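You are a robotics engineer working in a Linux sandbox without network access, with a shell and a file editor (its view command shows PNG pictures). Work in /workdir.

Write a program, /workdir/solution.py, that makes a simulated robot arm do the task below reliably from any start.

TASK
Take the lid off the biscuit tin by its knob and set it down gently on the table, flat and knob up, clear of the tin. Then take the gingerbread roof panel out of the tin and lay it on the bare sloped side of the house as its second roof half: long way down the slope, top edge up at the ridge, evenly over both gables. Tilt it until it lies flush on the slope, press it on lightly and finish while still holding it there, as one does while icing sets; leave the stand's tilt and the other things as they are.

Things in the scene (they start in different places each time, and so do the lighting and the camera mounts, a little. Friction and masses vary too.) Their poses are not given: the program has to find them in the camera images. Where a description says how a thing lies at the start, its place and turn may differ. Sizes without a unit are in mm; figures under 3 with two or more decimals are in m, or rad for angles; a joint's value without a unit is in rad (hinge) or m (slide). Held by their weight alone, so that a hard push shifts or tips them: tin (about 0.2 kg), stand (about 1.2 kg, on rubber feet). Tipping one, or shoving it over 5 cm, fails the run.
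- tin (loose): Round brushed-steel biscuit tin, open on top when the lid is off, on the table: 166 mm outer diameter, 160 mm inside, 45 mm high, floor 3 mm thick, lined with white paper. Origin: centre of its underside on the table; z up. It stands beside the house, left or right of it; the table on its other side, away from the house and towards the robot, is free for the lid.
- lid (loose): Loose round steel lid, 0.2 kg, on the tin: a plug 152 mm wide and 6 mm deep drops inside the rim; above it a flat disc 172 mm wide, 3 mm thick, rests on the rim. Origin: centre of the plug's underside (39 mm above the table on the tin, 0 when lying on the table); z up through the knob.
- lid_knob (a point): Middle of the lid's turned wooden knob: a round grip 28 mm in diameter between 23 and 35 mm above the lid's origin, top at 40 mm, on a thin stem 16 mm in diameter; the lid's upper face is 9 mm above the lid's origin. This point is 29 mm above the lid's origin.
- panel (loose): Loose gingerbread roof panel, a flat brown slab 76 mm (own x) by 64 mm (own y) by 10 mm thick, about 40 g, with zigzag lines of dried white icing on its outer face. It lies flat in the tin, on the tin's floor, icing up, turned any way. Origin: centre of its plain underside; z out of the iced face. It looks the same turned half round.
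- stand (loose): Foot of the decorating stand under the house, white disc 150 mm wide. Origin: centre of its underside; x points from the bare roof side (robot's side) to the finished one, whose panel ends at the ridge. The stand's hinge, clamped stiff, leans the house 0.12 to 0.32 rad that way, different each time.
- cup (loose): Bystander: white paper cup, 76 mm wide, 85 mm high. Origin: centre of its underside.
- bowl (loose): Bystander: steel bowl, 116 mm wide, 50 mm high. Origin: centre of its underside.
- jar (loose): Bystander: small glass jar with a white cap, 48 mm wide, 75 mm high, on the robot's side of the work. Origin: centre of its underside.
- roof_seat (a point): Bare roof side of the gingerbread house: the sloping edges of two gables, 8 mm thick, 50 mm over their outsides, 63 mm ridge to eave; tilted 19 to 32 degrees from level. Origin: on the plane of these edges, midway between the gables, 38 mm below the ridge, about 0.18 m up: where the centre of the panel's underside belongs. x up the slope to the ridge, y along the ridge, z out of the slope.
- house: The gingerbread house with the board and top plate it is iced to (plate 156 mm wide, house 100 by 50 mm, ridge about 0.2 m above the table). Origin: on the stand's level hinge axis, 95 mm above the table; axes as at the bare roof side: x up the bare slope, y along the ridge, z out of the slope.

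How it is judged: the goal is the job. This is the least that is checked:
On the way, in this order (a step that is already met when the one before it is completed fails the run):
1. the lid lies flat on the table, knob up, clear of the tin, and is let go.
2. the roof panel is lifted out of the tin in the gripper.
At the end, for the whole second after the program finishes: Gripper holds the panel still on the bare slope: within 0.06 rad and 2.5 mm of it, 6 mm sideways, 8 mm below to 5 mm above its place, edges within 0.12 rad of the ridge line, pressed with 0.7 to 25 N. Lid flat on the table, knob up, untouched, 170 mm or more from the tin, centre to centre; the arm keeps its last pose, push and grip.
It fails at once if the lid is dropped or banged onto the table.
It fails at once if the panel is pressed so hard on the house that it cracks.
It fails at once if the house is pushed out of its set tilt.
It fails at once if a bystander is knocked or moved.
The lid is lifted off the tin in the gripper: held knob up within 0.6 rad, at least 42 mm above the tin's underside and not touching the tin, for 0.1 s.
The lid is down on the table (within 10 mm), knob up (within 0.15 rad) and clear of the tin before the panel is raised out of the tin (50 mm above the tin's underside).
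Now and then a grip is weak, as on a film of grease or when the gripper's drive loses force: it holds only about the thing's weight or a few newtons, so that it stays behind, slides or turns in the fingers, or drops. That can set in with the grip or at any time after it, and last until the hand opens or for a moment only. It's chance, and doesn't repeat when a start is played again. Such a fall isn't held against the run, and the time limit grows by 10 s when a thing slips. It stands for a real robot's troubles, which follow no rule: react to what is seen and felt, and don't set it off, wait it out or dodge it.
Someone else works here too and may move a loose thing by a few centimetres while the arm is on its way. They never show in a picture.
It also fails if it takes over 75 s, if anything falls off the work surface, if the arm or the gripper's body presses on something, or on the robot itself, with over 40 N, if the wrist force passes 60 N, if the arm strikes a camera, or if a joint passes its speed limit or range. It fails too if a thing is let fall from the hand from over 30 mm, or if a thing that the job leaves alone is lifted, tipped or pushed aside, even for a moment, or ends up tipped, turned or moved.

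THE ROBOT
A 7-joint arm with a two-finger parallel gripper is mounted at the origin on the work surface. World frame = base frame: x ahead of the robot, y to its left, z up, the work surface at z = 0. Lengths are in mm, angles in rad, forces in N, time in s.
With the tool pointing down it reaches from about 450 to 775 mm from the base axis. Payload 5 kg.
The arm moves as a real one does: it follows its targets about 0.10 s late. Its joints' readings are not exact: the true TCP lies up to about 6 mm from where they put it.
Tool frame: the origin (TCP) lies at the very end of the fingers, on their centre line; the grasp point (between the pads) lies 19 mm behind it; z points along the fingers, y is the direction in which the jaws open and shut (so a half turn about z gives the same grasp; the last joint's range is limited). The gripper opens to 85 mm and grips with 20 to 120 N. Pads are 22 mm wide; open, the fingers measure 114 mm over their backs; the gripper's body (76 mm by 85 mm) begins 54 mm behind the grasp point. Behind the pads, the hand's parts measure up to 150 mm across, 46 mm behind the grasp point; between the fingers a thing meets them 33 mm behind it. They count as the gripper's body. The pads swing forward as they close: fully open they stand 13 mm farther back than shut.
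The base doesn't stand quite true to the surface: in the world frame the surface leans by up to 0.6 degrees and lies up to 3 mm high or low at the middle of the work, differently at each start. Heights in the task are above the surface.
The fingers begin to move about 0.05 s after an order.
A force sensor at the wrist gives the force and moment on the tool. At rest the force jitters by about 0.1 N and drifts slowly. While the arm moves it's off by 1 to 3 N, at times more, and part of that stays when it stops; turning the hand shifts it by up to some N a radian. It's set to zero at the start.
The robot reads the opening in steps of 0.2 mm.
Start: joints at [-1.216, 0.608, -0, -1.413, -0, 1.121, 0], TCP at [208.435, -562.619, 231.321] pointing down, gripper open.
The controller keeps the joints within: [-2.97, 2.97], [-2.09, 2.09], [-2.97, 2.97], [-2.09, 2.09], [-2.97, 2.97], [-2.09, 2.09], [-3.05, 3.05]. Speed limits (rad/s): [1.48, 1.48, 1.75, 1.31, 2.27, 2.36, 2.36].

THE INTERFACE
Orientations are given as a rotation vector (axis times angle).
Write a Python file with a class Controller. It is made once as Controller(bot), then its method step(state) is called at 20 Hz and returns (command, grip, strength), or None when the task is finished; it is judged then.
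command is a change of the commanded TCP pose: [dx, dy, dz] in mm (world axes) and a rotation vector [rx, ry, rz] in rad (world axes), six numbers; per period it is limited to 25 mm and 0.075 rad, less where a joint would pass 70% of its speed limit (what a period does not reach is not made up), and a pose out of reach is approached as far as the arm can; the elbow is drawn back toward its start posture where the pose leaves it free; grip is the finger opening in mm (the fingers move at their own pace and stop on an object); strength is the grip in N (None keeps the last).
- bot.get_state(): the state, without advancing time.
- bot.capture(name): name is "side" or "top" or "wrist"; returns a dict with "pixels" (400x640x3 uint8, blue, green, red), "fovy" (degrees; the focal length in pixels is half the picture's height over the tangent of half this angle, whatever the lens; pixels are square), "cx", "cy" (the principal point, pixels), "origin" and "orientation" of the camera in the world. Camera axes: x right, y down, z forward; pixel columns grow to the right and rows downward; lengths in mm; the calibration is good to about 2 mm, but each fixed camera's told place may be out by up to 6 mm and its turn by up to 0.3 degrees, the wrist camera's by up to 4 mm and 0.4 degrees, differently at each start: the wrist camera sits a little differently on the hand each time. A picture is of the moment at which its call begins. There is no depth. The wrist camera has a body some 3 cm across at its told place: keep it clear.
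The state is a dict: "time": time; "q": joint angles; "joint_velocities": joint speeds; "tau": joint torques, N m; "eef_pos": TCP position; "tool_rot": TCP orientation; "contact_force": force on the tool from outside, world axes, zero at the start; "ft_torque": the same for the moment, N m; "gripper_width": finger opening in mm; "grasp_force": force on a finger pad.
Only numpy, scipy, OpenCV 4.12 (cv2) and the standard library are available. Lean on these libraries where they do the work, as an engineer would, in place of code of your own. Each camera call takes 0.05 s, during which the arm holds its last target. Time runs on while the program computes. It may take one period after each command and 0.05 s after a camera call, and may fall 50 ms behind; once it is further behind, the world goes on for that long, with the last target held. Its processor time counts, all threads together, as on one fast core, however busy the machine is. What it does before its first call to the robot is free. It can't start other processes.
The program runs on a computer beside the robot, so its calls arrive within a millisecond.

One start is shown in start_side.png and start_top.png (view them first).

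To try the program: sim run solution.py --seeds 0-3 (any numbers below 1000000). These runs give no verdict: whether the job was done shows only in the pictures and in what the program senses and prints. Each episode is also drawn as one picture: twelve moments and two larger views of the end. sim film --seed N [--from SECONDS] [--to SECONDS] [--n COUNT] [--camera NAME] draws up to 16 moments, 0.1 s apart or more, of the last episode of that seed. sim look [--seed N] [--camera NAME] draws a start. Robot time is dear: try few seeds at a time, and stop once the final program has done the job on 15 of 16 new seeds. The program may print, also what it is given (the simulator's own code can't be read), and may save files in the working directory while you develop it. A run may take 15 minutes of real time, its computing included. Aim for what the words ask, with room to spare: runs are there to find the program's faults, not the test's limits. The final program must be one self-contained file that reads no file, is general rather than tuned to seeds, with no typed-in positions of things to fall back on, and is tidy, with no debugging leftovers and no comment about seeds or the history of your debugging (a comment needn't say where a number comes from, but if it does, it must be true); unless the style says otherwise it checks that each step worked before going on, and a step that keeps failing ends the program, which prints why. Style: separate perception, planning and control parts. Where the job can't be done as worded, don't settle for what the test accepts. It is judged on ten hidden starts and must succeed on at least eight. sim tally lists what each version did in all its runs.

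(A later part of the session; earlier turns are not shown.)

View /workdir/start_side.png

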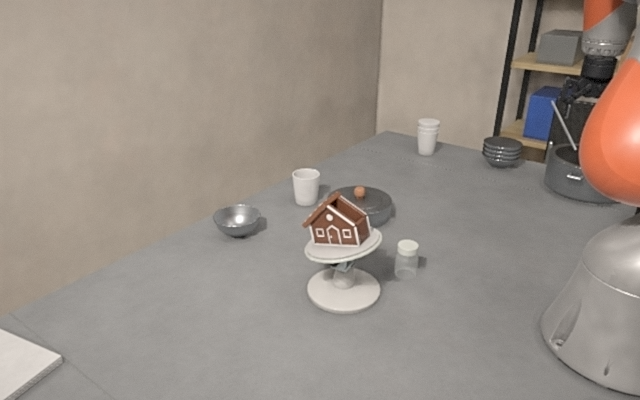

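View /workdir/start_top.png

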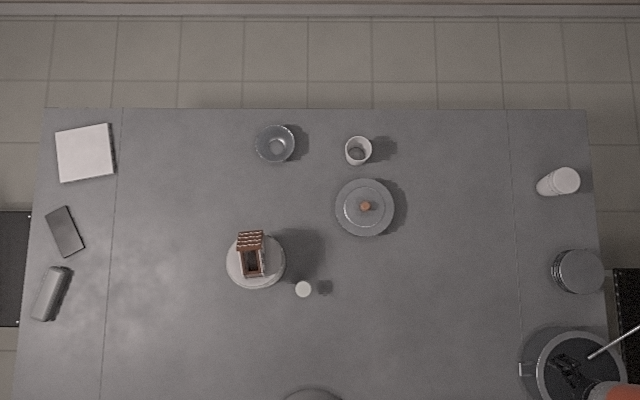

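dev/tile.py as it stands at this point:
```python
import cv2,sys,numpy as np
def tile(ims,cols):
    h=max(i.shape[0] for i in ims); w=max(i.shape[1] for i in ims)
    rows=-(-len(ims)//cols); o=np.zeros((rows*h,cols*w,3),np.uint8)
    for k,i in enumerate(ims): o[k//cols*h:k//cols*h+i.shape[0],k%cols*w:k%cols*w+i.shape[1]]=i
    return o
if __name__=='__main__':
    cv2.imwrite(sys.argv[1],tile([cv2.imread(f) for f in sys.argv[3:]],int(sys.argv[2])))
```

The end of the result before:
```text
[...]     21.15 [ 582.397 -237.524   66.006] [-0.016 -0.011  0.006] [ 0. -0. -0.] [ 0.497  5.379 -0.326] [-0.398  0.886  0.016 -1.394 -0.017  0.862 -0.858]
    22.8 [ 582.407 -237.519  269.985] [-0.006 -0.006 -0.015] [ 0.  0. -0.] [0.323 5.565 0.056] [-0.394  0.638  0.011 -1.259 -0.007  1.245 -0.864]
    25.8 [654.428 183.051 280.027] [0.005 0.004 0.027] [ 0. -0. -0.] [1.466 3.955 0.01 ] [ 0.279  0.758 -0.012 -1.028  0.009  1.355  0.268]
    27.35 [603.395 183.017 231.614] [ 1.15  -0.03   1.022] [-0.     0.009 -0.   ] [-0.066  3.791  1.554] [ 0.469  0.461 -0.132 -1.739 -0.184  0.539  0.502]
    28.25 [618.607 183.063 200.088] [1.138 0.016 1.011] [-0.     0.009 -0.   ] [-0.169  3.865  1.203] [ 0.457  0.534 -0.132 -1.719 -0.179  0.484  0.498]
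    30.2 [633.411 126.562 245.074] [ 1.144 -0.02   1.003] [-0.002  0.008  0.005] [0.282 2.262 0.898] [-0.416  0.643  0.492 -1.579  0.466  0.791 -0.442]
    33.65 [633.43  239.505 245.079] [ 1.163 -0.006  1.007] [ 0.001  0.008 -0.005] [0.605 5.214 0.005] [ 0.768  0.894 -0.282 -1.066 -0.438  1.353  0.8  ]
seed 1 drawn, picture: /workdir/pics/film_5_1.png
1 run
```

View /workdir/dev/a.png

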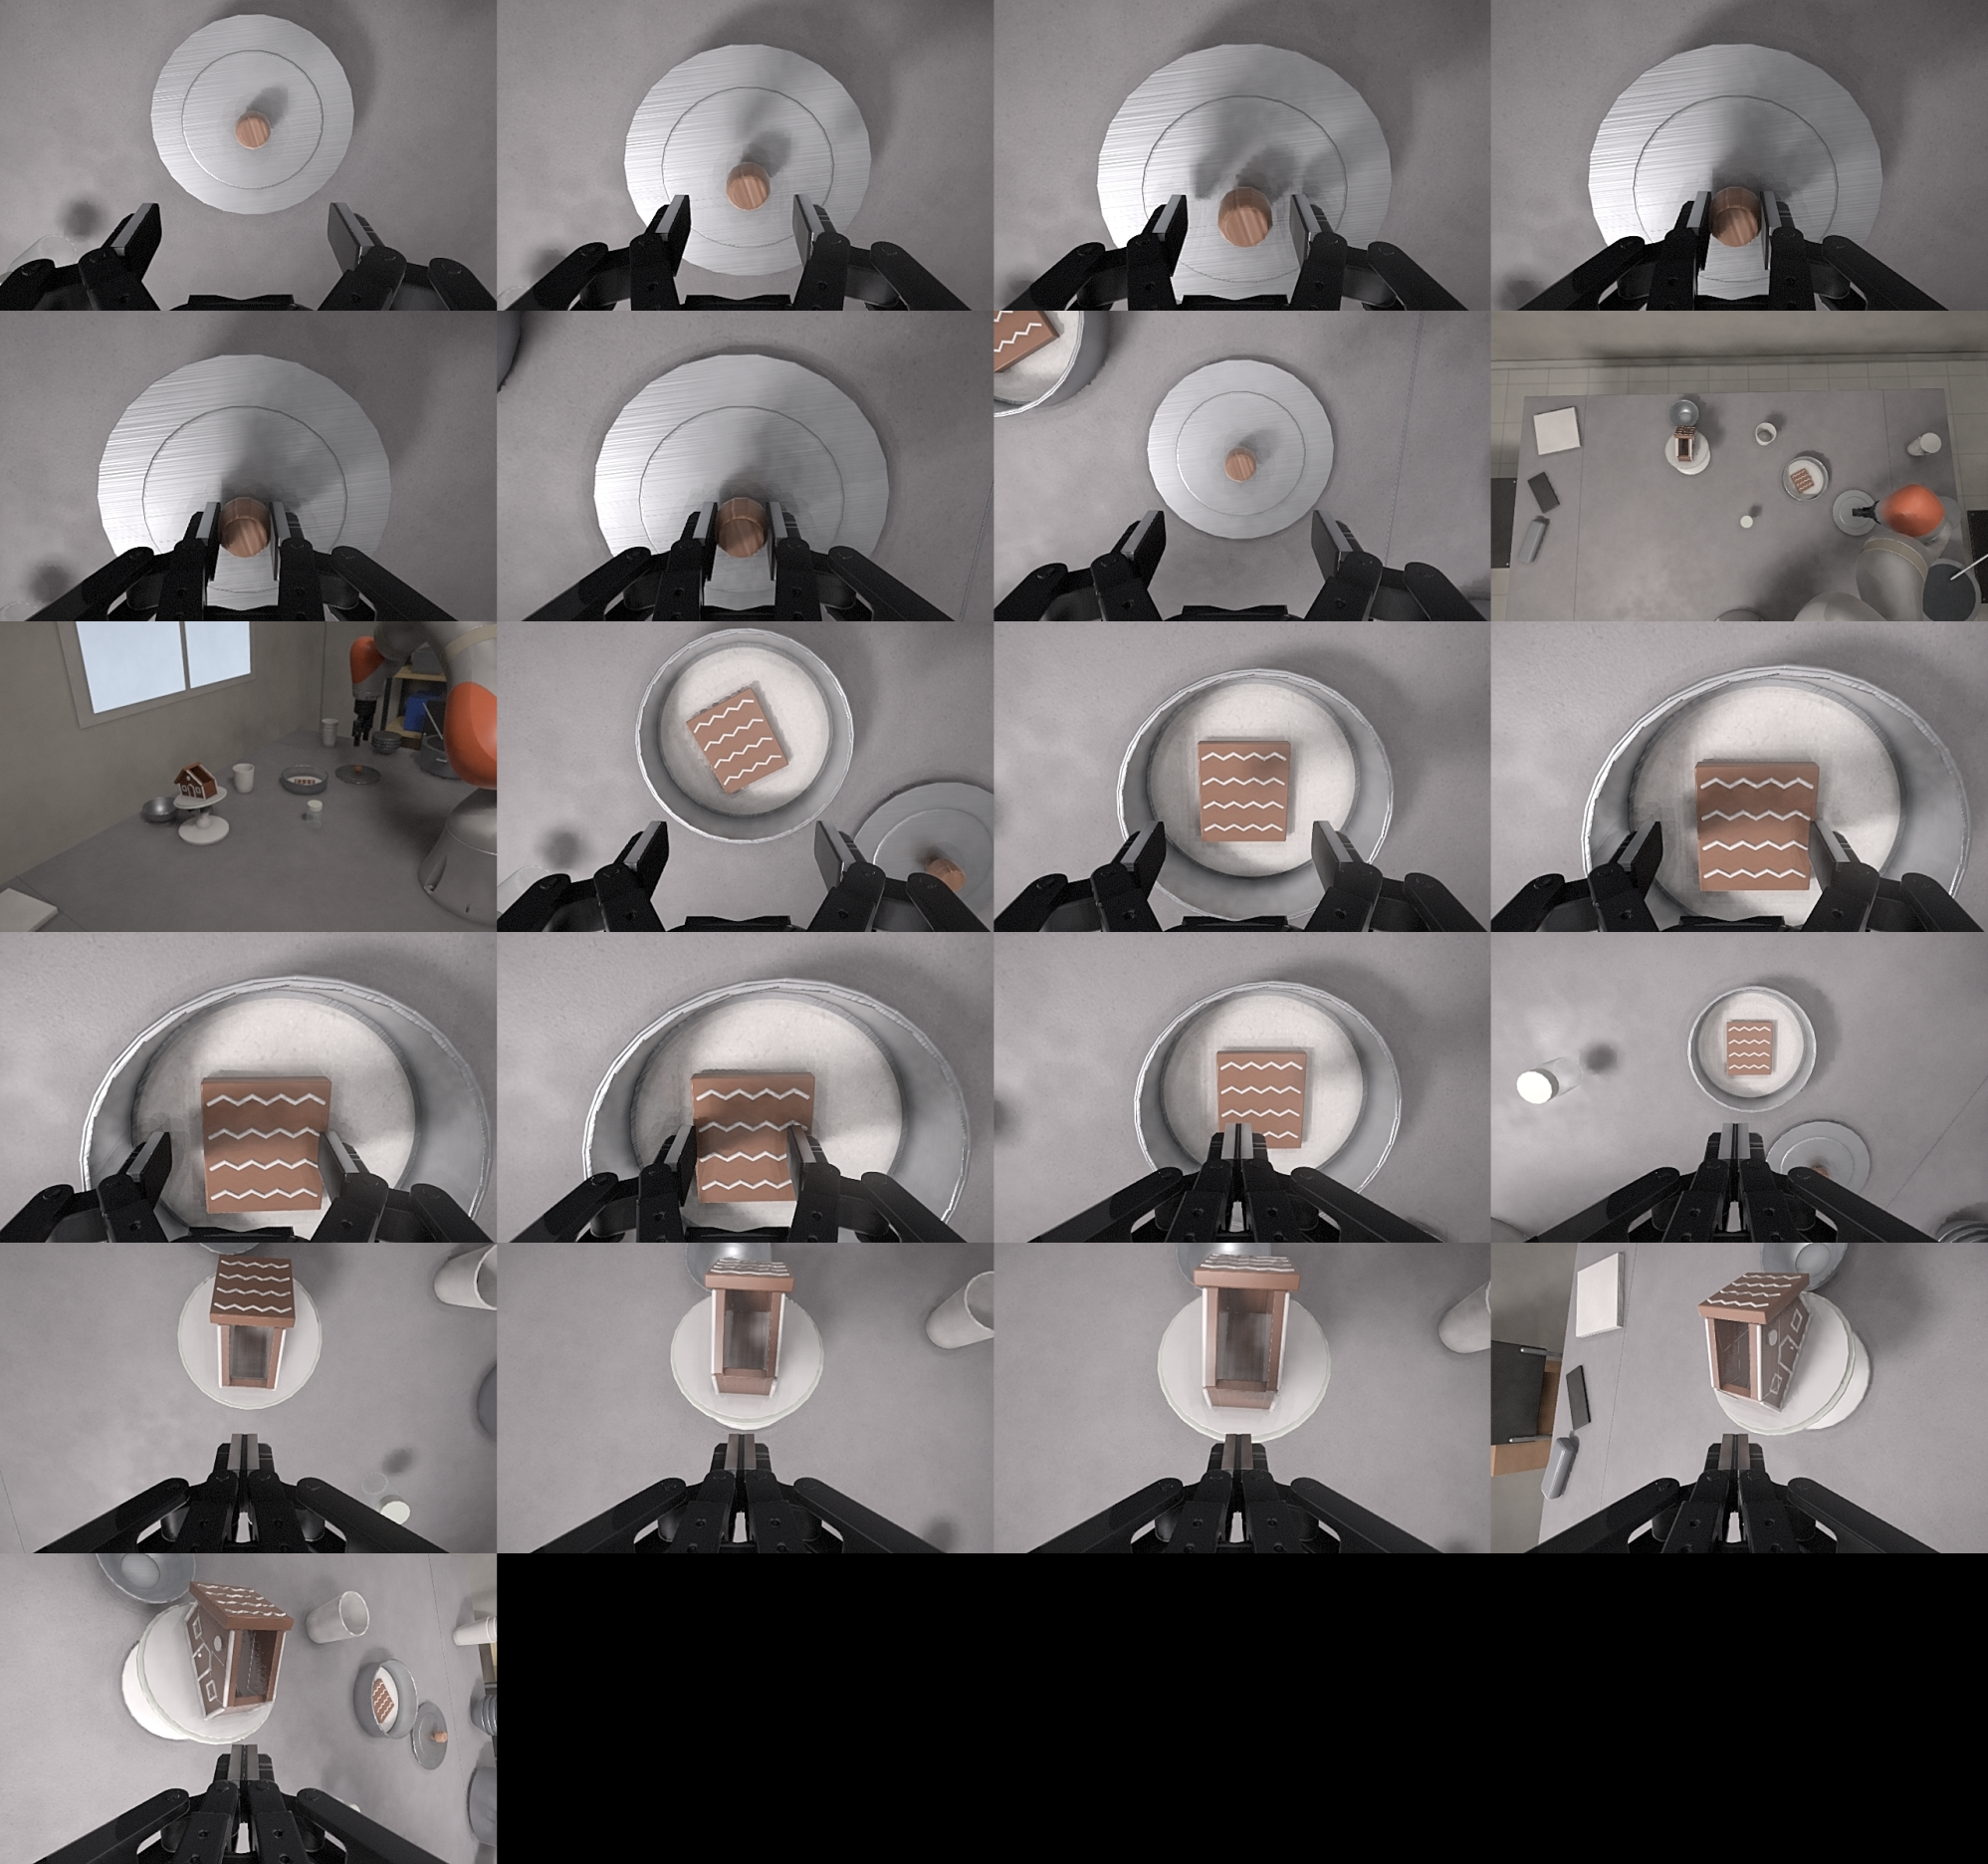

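```bash
cd /workdir; cat > dev/part1.py <<'E'
"""Open the biscuit tin and hold its roof panel on the gingerbread house.

Perception  fits outline models of the things to the camera pictures.
Planning    turns the measured poses into poses for the hand.
Control     moves the arm, feels for contact and watches the grip.
Task        strings the steps together, checks each and repeats what failed.

Lengths are in mm, angles in rad, forces in N, moments in N mm, time in s.
"""
from collections import namedtuple
from functools import cached_property

import cv2
import numpy as np
from numpy.linalg import norm
from scipy.optimize import least_squares
from scipy.spatial.transform import RigidTransform, Rotation

cv2.setNumThreads(1)

# The things.
TIN_RADIUS, TIN_INNER_RADIUS, TIN_HEIGHT, TIN_FLOOR = 83.0, 80.0, 45.0, 3.0
LID_RADIUS, LID_FACE, LID_ON_TIN = 86.0, 9.0, 39.0
KNOB_RADIUS, KNOB_LOW, KNOB_MID, KNOB_HIGH = 14.0, 23.0, 29.0, 35.0
PANEL_LENGTH, PANEL_WIDTH, PANEL_THICKNESS = 76.0, 64.0, 10.0
GABLE_OUTSIDE, GABLE_INSIDE, GABLE_LENGTH = 25.0, 17.0, 63.0
SEAT_TO_RIDGE, SEAT_HEIGHT = 38.0, 180.0
SLOPE_RANGE = np.radians([19.0, 32.0])
ROOF_PITCH = np.radians(38.0)
FINISHED_THICKNESS = 9.0
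PLATE_RADIUS = 78.0

# The robot.
PERIOD = 0.05
FULL_OPENING, PAD_HALF_WIDTH, PAD_LENGTH, PAD_THICKNESS = 85.0, 11.0, 37.0, 7.0
SHOULDER = np.array([0.0, 0.0, 360.0])
WRIST_IN_TOOL = np.array([0.0, 0.0, -299.0])
SENSOR_IN_TOOL = np.array([0.0, 0.0, -220.0])
WRIST_REACH = (418.0, 810.0)

X, Y, Z = np.eye(3)


def frame(position=(0, 0, 0), rotation=None):
    rotation = Rotation.identity() if rotation is None else rotation
    return RigidTransform.from_components(np.array(position, float), rotation)


def turn(rotation_vector):
    return frame(rotation=Rotation.from_rotvec(rotation_vector))


def sloped(yaw, slope=0.0):
    """Orientation whose x axis heads along `yaw` and climbs by `slope`."""
    return Rotation.from_euler("ZY", [yaw, -slope])


def heading(pose):
    x = pose.rotation.apply(X)
    return np.arctan2(x[1], x[0])


def tilt(pose):
    return np.arccos(np.clip(pose.rotation.apply(Z)[2], -1.0, 1.0))


def level_distance(a, b):
    return norm(np.subtract(a[:2], b[:2]))


def pad_setback(opening):
    """How far the fingertips, on their swinging links, stand behind the TCP."""
    return 57.2 - np.sqrt(57.5 ** 2 - (opening / 2 - 5.5) ** 2)


class StepFailed(Exception):
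    """A step did not have the effect it should have."""


# ------------------------------------------------------------------ Perception

# Samples of a thing's visible edges: place, direction along the edge, direction
# into the thing, and whether the thing is brown there.
Outline = namedtuple("Outline", "points along inward brown")
Blob = namedtuple("Blob", "centre length width yaw fill")
Fit = namedtuple("Fit", "pose support")

COARSE = 4  # pixels per cell in the coarse search


def gradient(image, blur):
    smooth = cv2.GaussianBlur(image, (0, 0), blur)
    return [cv2.Sobel(smooth, cv2.CV_32F, *order, ksize=1, scale=0.5) for order in ((1, 0), (0, 1))]


class View:
    """A picture with its camera geometry and the feature maps drawn from it."""

    def __init__(self, shot, origin_error=(0, 0, 0), icing_pixels=9):
        self.pixels = shot["pixels"].astype(np.float32)
        self.size = np.array(self.pixels.shape[1::-1])
        self.focal = self.size[1] / 2 / np.tan(np.radians(shot["fovy"]) / 2)
        self.centre = np.array([shot["cx"], shot["cy"]])
        self.origin = np.add(shot["origin"], origin_error)
        self.axes = Rotation.from_rotvec(shot["orientation"]).as_matrix()
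        self.icing_pixels = icing_pixels
        self.hidden = np.zeros(self.pixels.shape[:2], np.uint8)

    def project(self, points):
        local = (points - self.origin) @ self.axes
        return local[..., :2] / np.maximum(local[..., 2:], 1.0) * self.focal + self.centre

    def rays(self, pixels):
        flat = (np.asarray(pixels) - self.centre) / self.focal
        return flat @ self.axes[:, :2].T + self.axes[:, 2]

    def on_level(self, pixels, height):
        rays = self.rays(pixels)
        return self.origin + rays * (height - self.origin[2]) / rays[..., 2:]

    def hide(self, corners):
        """Leave out the part of the picture that a convex body covers."""
        hull = cv2.convexHull(np.rint(self.project(corners)).astype(np.int32))
        cv2.fillConvexPoly(self.hidden, hull, 1)

    @staticmethod
    def sample(image, pixels):
        return cv2.remap(image, pixels.astype(np.float32), None, cv2.INTER_CUBIC)

    @cached_property
    def raw_brown(self):
        """Brownness, white-balanced on the grey that fills most of the picture."""
        image = cv2.GaussianBlur(self.pixels, (0, 0), 0.7)
        some = image[::6, ::6].reshape(-1, 3) + 1.0
        some = some[some.sum(axis=1) > 0.5 * np.median(some.sum(axis=1))]
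        cast = np.median(some / some.mean(axis=1, keepdims=True), axis=0)
        b, g, r = (channel / float(c) for channel, c in zip(cv2.split(image), cast))
        return np.minimum(2.5 * (r - g), 1.7 * (r - b)) / (r + g + b + 40.0)

    @cached_property
    def brown(self):
        """Brownness with the icing lines filled in."""
        kernel = cv2.getStructuringElement(cv2.MORPH_ELLIPSE, (self.icing_pixels,) * 2)
        return cv2.morphologyEx(np.clip(self.raw_brown, 0.0, 0.25), cv2.MORPH_CLOSE, kernel)

    @cached_property
    def brown_gradient(self):
        return gradient(self.brown, 1.5)

    @cached_property
    def colour_gradient(self):
        return gradient(self.pixels, 0.8)

    @cached_property
    def coarse_edges(self):
        """Per cell: the brownness gradient, and the grey one with its angle doubled."""
        def shrunk_gradient(image):
            small = cv2.resize(image, None, fx=1 / COARSE, fy=1 / COARSE, interpolation=cv2.INTER_AREA)
            gx, gy = gradient(small, 0.7)
            return gx + 1j * gy

        brown = shrunk_gradient(self.brown)
        brown /= abs(brown) + 0.03
        grey = shrunk_gradient(cv2.cvtColor(self.pixels, cv2.COLOR_BGR2GRAY))
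        grey = grey ** 2 / (abs(grey) ** 2 + 16.0)
        return np.dstack([brown.real, brown.imag, grey.real, grey.imag]).astype(np.float32)

    def blobs(self, height, threshold):
        """The brown patches, measured as if they lay at the given height."""
        mask = ((self.brown > threshold) & (self.hidden == 0)).astype(np.uint8)
        found = []
        for contour in cv2.findContours(mask, cv2.RETR_EXTERNAL, cv2.CHAIN_APPROX_NONE)[0]:
            if cv2.contourArea(contour) < 12:
                continue
            flat = self.on_level(contour[:, 0], height)[:, :2].astype(np.float32)
            centre, (a, b), degrees = cv2.minAreaRect(flat)
            yaw = np.radians((degrees + (90 if a >= b else 0)) % 180 - 90)
            found.append(Blob(np.array([*centre, height]), max(a, b), min(a, b), yaw,
                              cv2.contourArea(flat) / (a * b)))
        return found

    def trace(self, outline, pose):
        """The outline's samples in sight: own points, pixels, inward normals, brown flags."""
        points = pose.apply(outline.points)
        pixels = self.project(points)
        along = self.project(points + pose.rotation.apply(outline.along)) - pixels
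        inward = self.project(points + pose.rotation.apply(outline.inward)) - pixels
        normals = along[:, ::-1] * [1, -1] / norm(along, axis=1, keepdims=True)
        normals[np.sum(normals * inward, axis=1) < 0] *= -1
        column, row = np.clip(pixels, 0, self.size - 1).astype(int).T
        seen = np.all((pixels > 4) & (pixels < self.size - 5), axis=1) & (self.hidden[row, column] == 0)
        return outline.points[seen], pixels[seen], normals[seen], outline.brown[seen]


# Outline models. Each takes the eye's place in the thing's own frame.

def joined(outlines):
    return Outline(*map(np.concatenate, zip(*outlines)))


def line_outline(start, end, inward, brown=True, spacing=2.5):
    span = np.subtract(end, start)
    count = max(2, round(norm(span) / spacing))
    points = np.linspace(start, end, count + 2)[1:-1]
    return Outline(points, np.tile(span / norm(span), (count, 1)),
                   np.tile(inward, (count, 1)), np.full(count, brown))


def circle_outline(radius, height, count, brown):
    angles = np.linspace(0, 2 * np.pi, count, endpoint=False)
    outward = np.outer(np.cos(angles), X) + np.outer(np.sin(angles), Y)
    return Outline(radius * outward + height * Z, np.cross(Z, outward), -outward, np.full(count, brown))


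def panel_outline(eye, thickness=PANEL_THICKNESS):
    """The slab's silhouette: edges between a face turned to the eye and one turned away."""
    half = np.array([PANEL_LENGTH, PANEL_WIDTH, thickness]) / 2
    centre = half * Z
    edges = []
    for along, first, second in ((X, Y, Z), (Y, Z, X), (Z, X, Y)):
        for a in (first, -first):
            for b in (second, -second):
                middle = centre + half * (a + b)
                if ((eye - middle) @ a > 0) != ((eye - middle) @ b > 0):
                    edges.append(line_outline(middle - half * along, middle + half * along, -a - b))
    return joined(edges)


def house_outline(eye):
    """The finished roof half and the bare gable edges, in the roof seat's frame."""
    roof = frame(SEAT_TO_RIDGE * X) * turn(2 * ROOF_PITCH * Y) * frame(PANEL_LENGTH / 2 * X)
    slab = panel_outline(roof.inv().apply(eye), FINISHED_THICKNESS)
    slab = Outline(roof.apply(slab.points), roof.rotation.apply(slab.along),
                   roof.rotation.apply(slab.inward), slab.brown)
    x, y, _ = slab.points.T
    free = (x > SEAT_TO_RIDGE + 3) | (abs(y) > GABLE_OUTSIDE)
    edges = [Outline(*(field[free] for field in slab))]
    eave = (SEAT_TO_RIDGE - GABLE_LENGTH) * X
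    for side in (Y, -Y):
        outside = GABLE_OUTSIDE * side
        edges.append(line_outline(eave + outside, SEAT_TO_RIDGE * X + outside, -side))
        edges.append(line_outline(eave + outside, eave + GABLE_INSIDE * side, X, spacing=2.0))
    return joined(edges)


def lid_outline(eye):
    knob = circle_outline(KNOB_RADIUS, KNOB_HIGH, 40, True)
    facing = np.sum((eye - knob.points) * knob.inward, axis=1) < 0
    knob.points[facing, 2] = KNOB_LOW
    return joined([knob, circle_outline(LID_RADIUS, LID_FACE, 80, False)])


def tin_outline(_eye):
    return circle_outline((TIN_RADIUS + TIN_INNER_RADIUS) / 2, TIN_HEIGHT, 90, False)


def pads_outline(_eye):
    """The tips of the fully open fingers, in the tool frame."""
    edges = []
    for side in (Y, -Y):
        tip = side * FULL_OPENING / 2 - pad_setback(FULL_OPENING) * Z
        near, far = tip + PAD_HALF_WIDTH * X, tip - PAD_HALF_WIDTH * X
        edges += [line_outline(near, far, side, False, 1.5),
                  line_outline(near, near + PAD_THICKNESS * side, -Z, False, 0.7),
                  line_outline(far, far - PAD_LENGTH / 2 * Z, side, False, 2.0)]
    return joined(edges)


def box_corners(low, high):
    return np.array(np.meshgrid(*zip(low, high)), float).reshape(3, -1).T


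def panel_corners(margin=0.0):
    half = np.array([PANEL_LENGTH / 2 + margin, PANEL_WIDTH / 2 + margin, 0.0])
    return box_corners(-half, half + PANEL_THICKNESS * Z)


# Fitting the models.

def coarse_match(view, model, guesses, reach):
    """The guess that lies best on the picture's edges, shifted by up to `reach` pixels."""
    cells = reach // COARSE
    edges = cv2.copyMakeBorder(view.coarse_edges, *[cells] * 4, cv2.BORDER_CONSTANT)
    matches = []
    for guess in guesses:
        _, pixels, normals, brown = view.trace(model(guess.inv().apply(view.origin)), guess)
        nx, ny = normals.T
        wanted = np.stack([nx * brown, ny * brown, (nx * nx - ny * ny) * ~brown, 2 * nx * ny * ~brown], 1)
        template = np.zeros_like(view.coarse_edges)
        column, row = ((pixels + 0.5) // COARSE).astype(int).T
        np.add.at(template, (row, column), wanted)
        _, score, _, cell = cv2.minMaxLoc(cv2.matchTemplate(edges, template, cv2.TM_CCORR))
        matches.append((score, guess, (np.array(cell) - cells) * COARSE))
    _, guess, shift = max(matches, key=lambda match: match[0])
    place = guess.translation
    return frame(view.on_level(view.project(place) + shift, place[2]), guess.rotation)


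def edge_offsets(view, pixels, normals, brown, reach):
    """Per sample: how far along its normal the best edge lies, and whether there is one."""
    offsets = np.arange(-reach, reach + 0.01, 0.2)
    grid = pixels[:, None] + offsets[:, None] * normals[:, None]
    nx, ny = normals.T[:, :, None]
    gx, gy = (view.sample(g, grid) for g in view.colour_gradient)
    contrast = norm(gx * nx[..., None] + gy * ny[..., None], axis=2)
    gx, gy = (view.sample(g, grid) for g in view.brown_gradient)
    browning = np.clip((gx * nx + gy * ny - 0.003) / 0.02, 0.0, 1.0)
    score = contrast * np.where(brown[:, None], browning, 1.0) * np.exp(-0.5 * (offsets / reach) ** 2)
    return offsets[score.argmax(axis=1)], score.max(axis=1) > 3.0


def fit_outline(view, model, start, spread, prior=None, axes=None, reaches=(7, 4, 3)):
    """Move a model onto the picture's edges.

    `spread` says how far the pose may be from `prior`: three shifts and three turns,
    along `axes`. The support is the share of the samples in sight that end on an edge.
    """
    prior = start if prior is None else prior
    axes = np.eye(3) if axes is None else axes.as_matrix()
    spread = np.array(spread, float)
    place, orientation = prior.translation, prior.rotation.as_matrix()

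    def moved(change):
        shift, spin = (change * spread).reshape(2, 3) @ axes.T
        return place + shift, cv2.Rodrigues(spin)[0] @ orientation

    def misfit(change, points, targets, normals):
        position, matrix = moved(change)
        misses = np.sum((view.project(points @ matrix.T + position) - targets) * normals, axis=1)
        return np.concatenate([np.sign(misses) * np.sqrt(np.log1p(misses ** 2)), change])

    pose = start
    change = np.concatenate([(start.translation - place) @ axes,
                             (start.rotation * prior.rotation.inv()).as_rotvec() @ axes]) / spread
    for reach in reaches:
        points, pixels, normals, brown = view.trace(model(pose.inv().apply(view.origin)), pose)
        if len(points) < 25:
            return Fit(start, 0.0)
        offsets, found = edge_offsets(view, pixels, normals, brown, reach)
        targets = pixels + offsets[:, None] * normals
        result = least_squares(misfit, change, args=(points[found], targets[found], normals[found]),
                               ftol=1e-3, max_nfev=15)
        change = result.x
        position, matrix = moved(change)
        pose = frame(position, Rotation.from_matrix(matrix))
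    return Fit(pose, np.sum(abs(result.fun[:-6]) < 1.2) / len(points))
E
cat > dev/t1.py <<'E'
import sys,pickle,glob,time;sys.path.insert(0,'dev')
from part1 import *
from tile import tile
np.set_printoptions(precision=3,suppress=True,linewidth=200)
E=[pickle.load(open(f,'rb'))[0] for f in sorted(glob.glob('dev/d/e_*'))]
def tool(c): return frame(c['st']['eef_pos'],Rotation.from_rotvec(c['st']['tool_rot']))
def cal(c):
    v=View(c);T=tool(c)
    f=fit_outline(v,pads_outline,coarse_match(v,pads_outline,[T],20),[4,4,4,.001,.001,.005],T,T.rotation)
    d=T.inv()*f.pose;return -d.translation,f.support,d.rotation.as_rotvec()
def draw(v,m,p):
    im=cv2.resize(v.pixels.astype(np.uint8),None,fx=2,fy=2,interpolation=cv2.INTER_CUBIC)
    for u in v.trace(m(p.inv().apply(v.origin)),p)[1]: cv2.circle(im,tuple(np.rint(u*2+.5).astype(int)),1,(0,255,0),-1)
    return im[:760,320:980]
if __name__=='__main__':
  A=[]
  for s in range(24):
    c=dict(E[0][1]);c['pixels']=cv2.imread('dev/lk/wrist_%d.png'%s);r=cal(c);print(s,*r);A.append(r[0])
  print(np.mean(A,0),np.std(A,0))
  ims=[]
  for L,idx,g in((E[0],range(4,11),[590,-100,180]),(E[1],range(20,25),[670,180,180])):
    off=cal(L[1])[0]
    for i in idx:
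        t=time.time();c=L[i];v=View(c,tool(c).rotation.apply(off))
        s=coarse_match(v,house_outline,[frame(g,sloped(y,t)) for y in np.arange(-.2,.31,.1) for t in (.36,.45,.53)],60)
        f=fit_outline(v,house_outline,s,[30,30,8,.01,.1,.2],axes=sloped(heading(s)))
        print(i,f.pose.translation,f.pose.rotation.as_euler('ZYX'),round(f.support,2),round(time.time()-t,3));ims.append(draw(v,house_outline,f.pose)[:560])
  cv2.imwrite('dev/a.png',tile([ims[i] for i in (0,1,2,3,5,7,8,9,10)],3))
  L=E[1]
  for i in range(3,11):
        c=L[i];v=View(c,tool(c).rotation.apply(off));g=[590,-252,39] if i<8 else [590,-252,68] if i==8 else [460,-440,0]
        s=coarse_match(v,lid_outline,[frame(g)],60);f=fit_outline(v,lid_outline,s,[30,30,10,.1,.1,.001])
        print('lid',i,f.pose.translation,f.pose.rotation.as_euler('ZYX'),round(f.support,2),v.blobs(g[2]+29,.1)[:1])
  for i in range(13,20):
        c=L[i];v=View(c,tool(c).rotation.apply(off));b=max(v.blobs(13,.1),key=lambda b:b.width)
        f=fit_outline(v,panel_outline,frame(b.centre-10*Z,sloped(b.yaw)),[30,30,10,.1,.1,.2])
        print('panel',i,f.pose.translation,f.pose.rotation.as_euler('ZYX'),round(f.support,2),np.r_[b[1:]])
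        s=coarse_match(v,tin_outline,[frame([590,-252,-1])],60);f=fit_outline(v,tin_outline,s,[30,30,2,.001,.001,.001])
        print('   tin',f.pose.translation,f.support)
E
python3 dev/t1.py
```

View /workdir/dev/a.png

```text
0 [ 2.208 -0.951  3.237] 0.8235294117647058 [ 0.    -0.    -0.004]
1 [1.605 2.72  2.878] 0.7352941176470589 [ 0.    -0.    -0.002]
2 [ 2.952 -0.454  1.867] 0.7352941176470589 [-0.    -0.     0.004]
3 [-0.202  0.078  3.81 ] 0.7352941176470589 [ 0.    -0.    -0.002]
4 [-0.606  0.102 -1.091] 0.75 [ 0.    -0.    -0.004]
5 [-2.647 -0.76   0.199] 0.7352941176470589 [-0.    -0.     0.002]
6 [ 0.124 -1.143  5.095] 0.7352941176470589 [ 0.    -0.    -0.001]
7 [0.176 1.244 3.079] 0.7352941176470589 [ 0.    -0.    -0.004]
8 [0.972 1.413 3.072] 0.7352941176470589 [-0.    -0.     0.004]
9 [ 0.028 -1.486  3.117] 0.8088235294117647 [-0. -0.  0.]
10 [2.353 2.587 0.519] 0.7352941176470589 [ 0.    -0.    -0.002]
11 [ 3.274 -1.049  0.909] 0.8676470588235294 [-0.    -0.     0.001]
12 [-1.287  0.447  4.646] 0.7352941176470589 [ 0. -0. -0.]
13 [ 0.08  -1.909  3.975] 0.75 [-0.    -0.     0.002]
14 [ 1.712 -0.795  2.926] 0.8382352941176471 [ 0.    -0.    -0.001]
15 [-0.677  3.655  4.667] 0.75 [ 0.    -0.    -0.001]
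16 [2.092 0.689 4.328] 0.7352941176470589 [-0.    -0.     0.002]
17 [-2.377  0.736  4.653] 0.7352941176470589 [-0.    -0.     0.003]
18 [ 2.3   -0.568  4.967] 0.7352941176470589 [-0.    -0.     0.004]
19 [1.122 2.166 2.011] 0.8676470588235294 [-0.    -0.     0.003]
20 [-0.119 -0.058  3.728] 0.75 [ 0.    -0.    -0.001]
21 [-1.229 -0.051  3.173] 0.7352941176470589 [-0.    -0.     0.001]
22 [ 1.468 -0.391  1.065] 0.8529411764705882 [ 0.    -0.    -0.002]
23 [ 0.861 -0.299  5.478] 0.7352941176470589 [-0.    -0.     0.002]
[0.591 0.247 3.013] [1.561 1.394 1.68 ]
4 [ 585.892 -110.532  179.425] [ 0.196 -0.435  0.01 ] 0.96 0.102
5 [ 591.616 -109.719  176.133] [ 0.199 -0.416  0.008] 0.85 0.102
6 [ 590.39  -110.01   177.008] [ 0.198 -0.432  0.006] 0.9 0.1
7 [ 588.467 -104.59   177.984] [ 0.19  -0.446 -0.011] 0.77 0.097
8 [ 585.638 -105.444  181.803] [ 0.186 -0.45  -0.011] 0.83 0.096
9 [ 588.117 -115.494  177.879] [ 0.205 -0.447  0.024] 0.84 0.097
10 [ 584.813 -110.866  180.605] [ 0.193 -0.426  0.011] 0.95 0.096
20 [680.95  180.866 174.967] [-0.062 -0.46   0.002] 0.93 0.097
21 [686.153 180.798 174.001] [-0.064 -0.296 -0.016] 0.89 0.1
22 [686.833 180.549 175.571] [-0.057 -0.292 -0.003] 0.83 0.101
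23 [682.481 187.1   175.114] [-0.07  -0.469 -0.019] 0.83 0.1
24 [682.502 174.621 174.202] [-0.048 -0.464  0.017] 0.81 0.101
lid 3 [ 591.86  -254.682   30.759] [0.    0.034 0.012] 0.94 [Blob(centre=array([ 592.256, -254.643,   68.   ]), length=23.4073486328125, width=23.07904052734375, yaw=np.float64(0.4607312627995068), fill=0.7730526133080653)]
lid 4 [ 591.95  -255.229   32.275] [0.    0.03  0.011] 0.92 [Blob(centre=array([ 591.891, -255.056,   68.   ]), length=24.774879455566406, width=24.559728622436523, yaw=np.float64(0.33155736386533075), fill=0.777029616278297)]
lid 5 [ 591.491 -255.621   33.169] [0.    0.015 0.01 ] 0.88 [Blob(centre=array([ 591.949, -255.165,   68.   ]), length=28.157806396484375, width=25.14824867248535, yaw=np.float64(0.37000585328648183), fill=0.7829806226854392)]
lid 6 [ 591.274 -255.727   34.077] [0.    0.019 0.007] 0.87 [Blob(centre=array([ 593.198, -255.55 ,   68.   ]), length=32.973331451416016, width=25.737701416015625, yaw=np.float64(0.0001339530854614623), fill=0.7821954490767274)]
lid 7 [ 591.379 -252.359   34.592] [-0.     0.031 -0.003] 0.85 [Blob(centre=array([ 593.199, -252.071,   68.   ]), length=33.0733642578125, width=26.361188888549805, yaw=np.float64(0.020694434467975385), fill=0.7708702253559916)]
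lid 8 [ 591.098 -252.253   64.079] [-0.     0.053 -0.005] 0.81 [Blob(centre=array([ 593.424, -252.408,   97.   ]), length=32.478275299072266, width=25.628700256347656, yaw=np.float64(0.0003009442251857344), fill=0.797193266303546)]
lid 9 [ 461.753 -442.447   -3.606] [0.    0.018 0.003] 0.9 [Blob(centre=array([ 462.72 , -442.313,   29.   ]), length=33.366851806640625, width=26.457460403442383, yaw=np.float64(0.020694544739489274), fill=0.7815507166579807)]
lid 10 [ 461.849 -442.373   -5.19 ] [0.    0.024 0.013] 0.98 [Blob(centre=array([ 462.025, -442.463,   29.   ]), length=26.071104049682617, width=25.502233505249023, yaw=np.float64(0.5554169925905614), fill=0.7680030718522686)]
panel 13 [ 586.206 -247.489   -3.005] [ 0.495  0.127 -0.138] 0.95 [74.773 62.915  0.483  0.961]
   tin [ 591.515 -255.02    -2.965] 0.8444444444444444
panel 14 [ 585.765 -248.06    -3.315] [0.475 0.017 0.02 ] 1.0 [74.867 62.88   0.481  0.962]
   tin [ 592.596 -252.776   -2.46 ] 0.7222222222222222
panel 15 [ 585.886 -247.922   -2.277] [0.473 0.005 0.023] 0.88 [74.939 62.099  0.481  0.955]
   tin [ 592.168 -252.246   -2.181] 0.9473684210526315
panel 16 [ 586.007 -247.885   -1.336] [0.475 0.004 0.056] 0.9 [75.74  62.49   0.485  0.937]
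   tin [ 592.091 -252.215   -2.394] 0.9259259259259259
panel 17 [ 584.784 -245.281   -3.523] [0.473 0.029 0.04 ] 0.77 [74.752 62.338  0.48   0.859]
   tin [ 592.097 -252.256   -2.902] 0.9298245614035088
panel 18 [ 588.184 -252.126   -2.621] [ 0.488 -0.013 -0.013] 0.83 [73.234 62.68   0.481  0.85 ]
   tin [ 592.478 -252.664   -2.292] 0.7888888888888889
panel 19 [ 589.511 -250.016    3.598] [0.478 0.037 0.096] 0.96 [73.776 61.353  0.492  0.963]
   tin [ 591.73  -254.638   -2.142] 1.0
```

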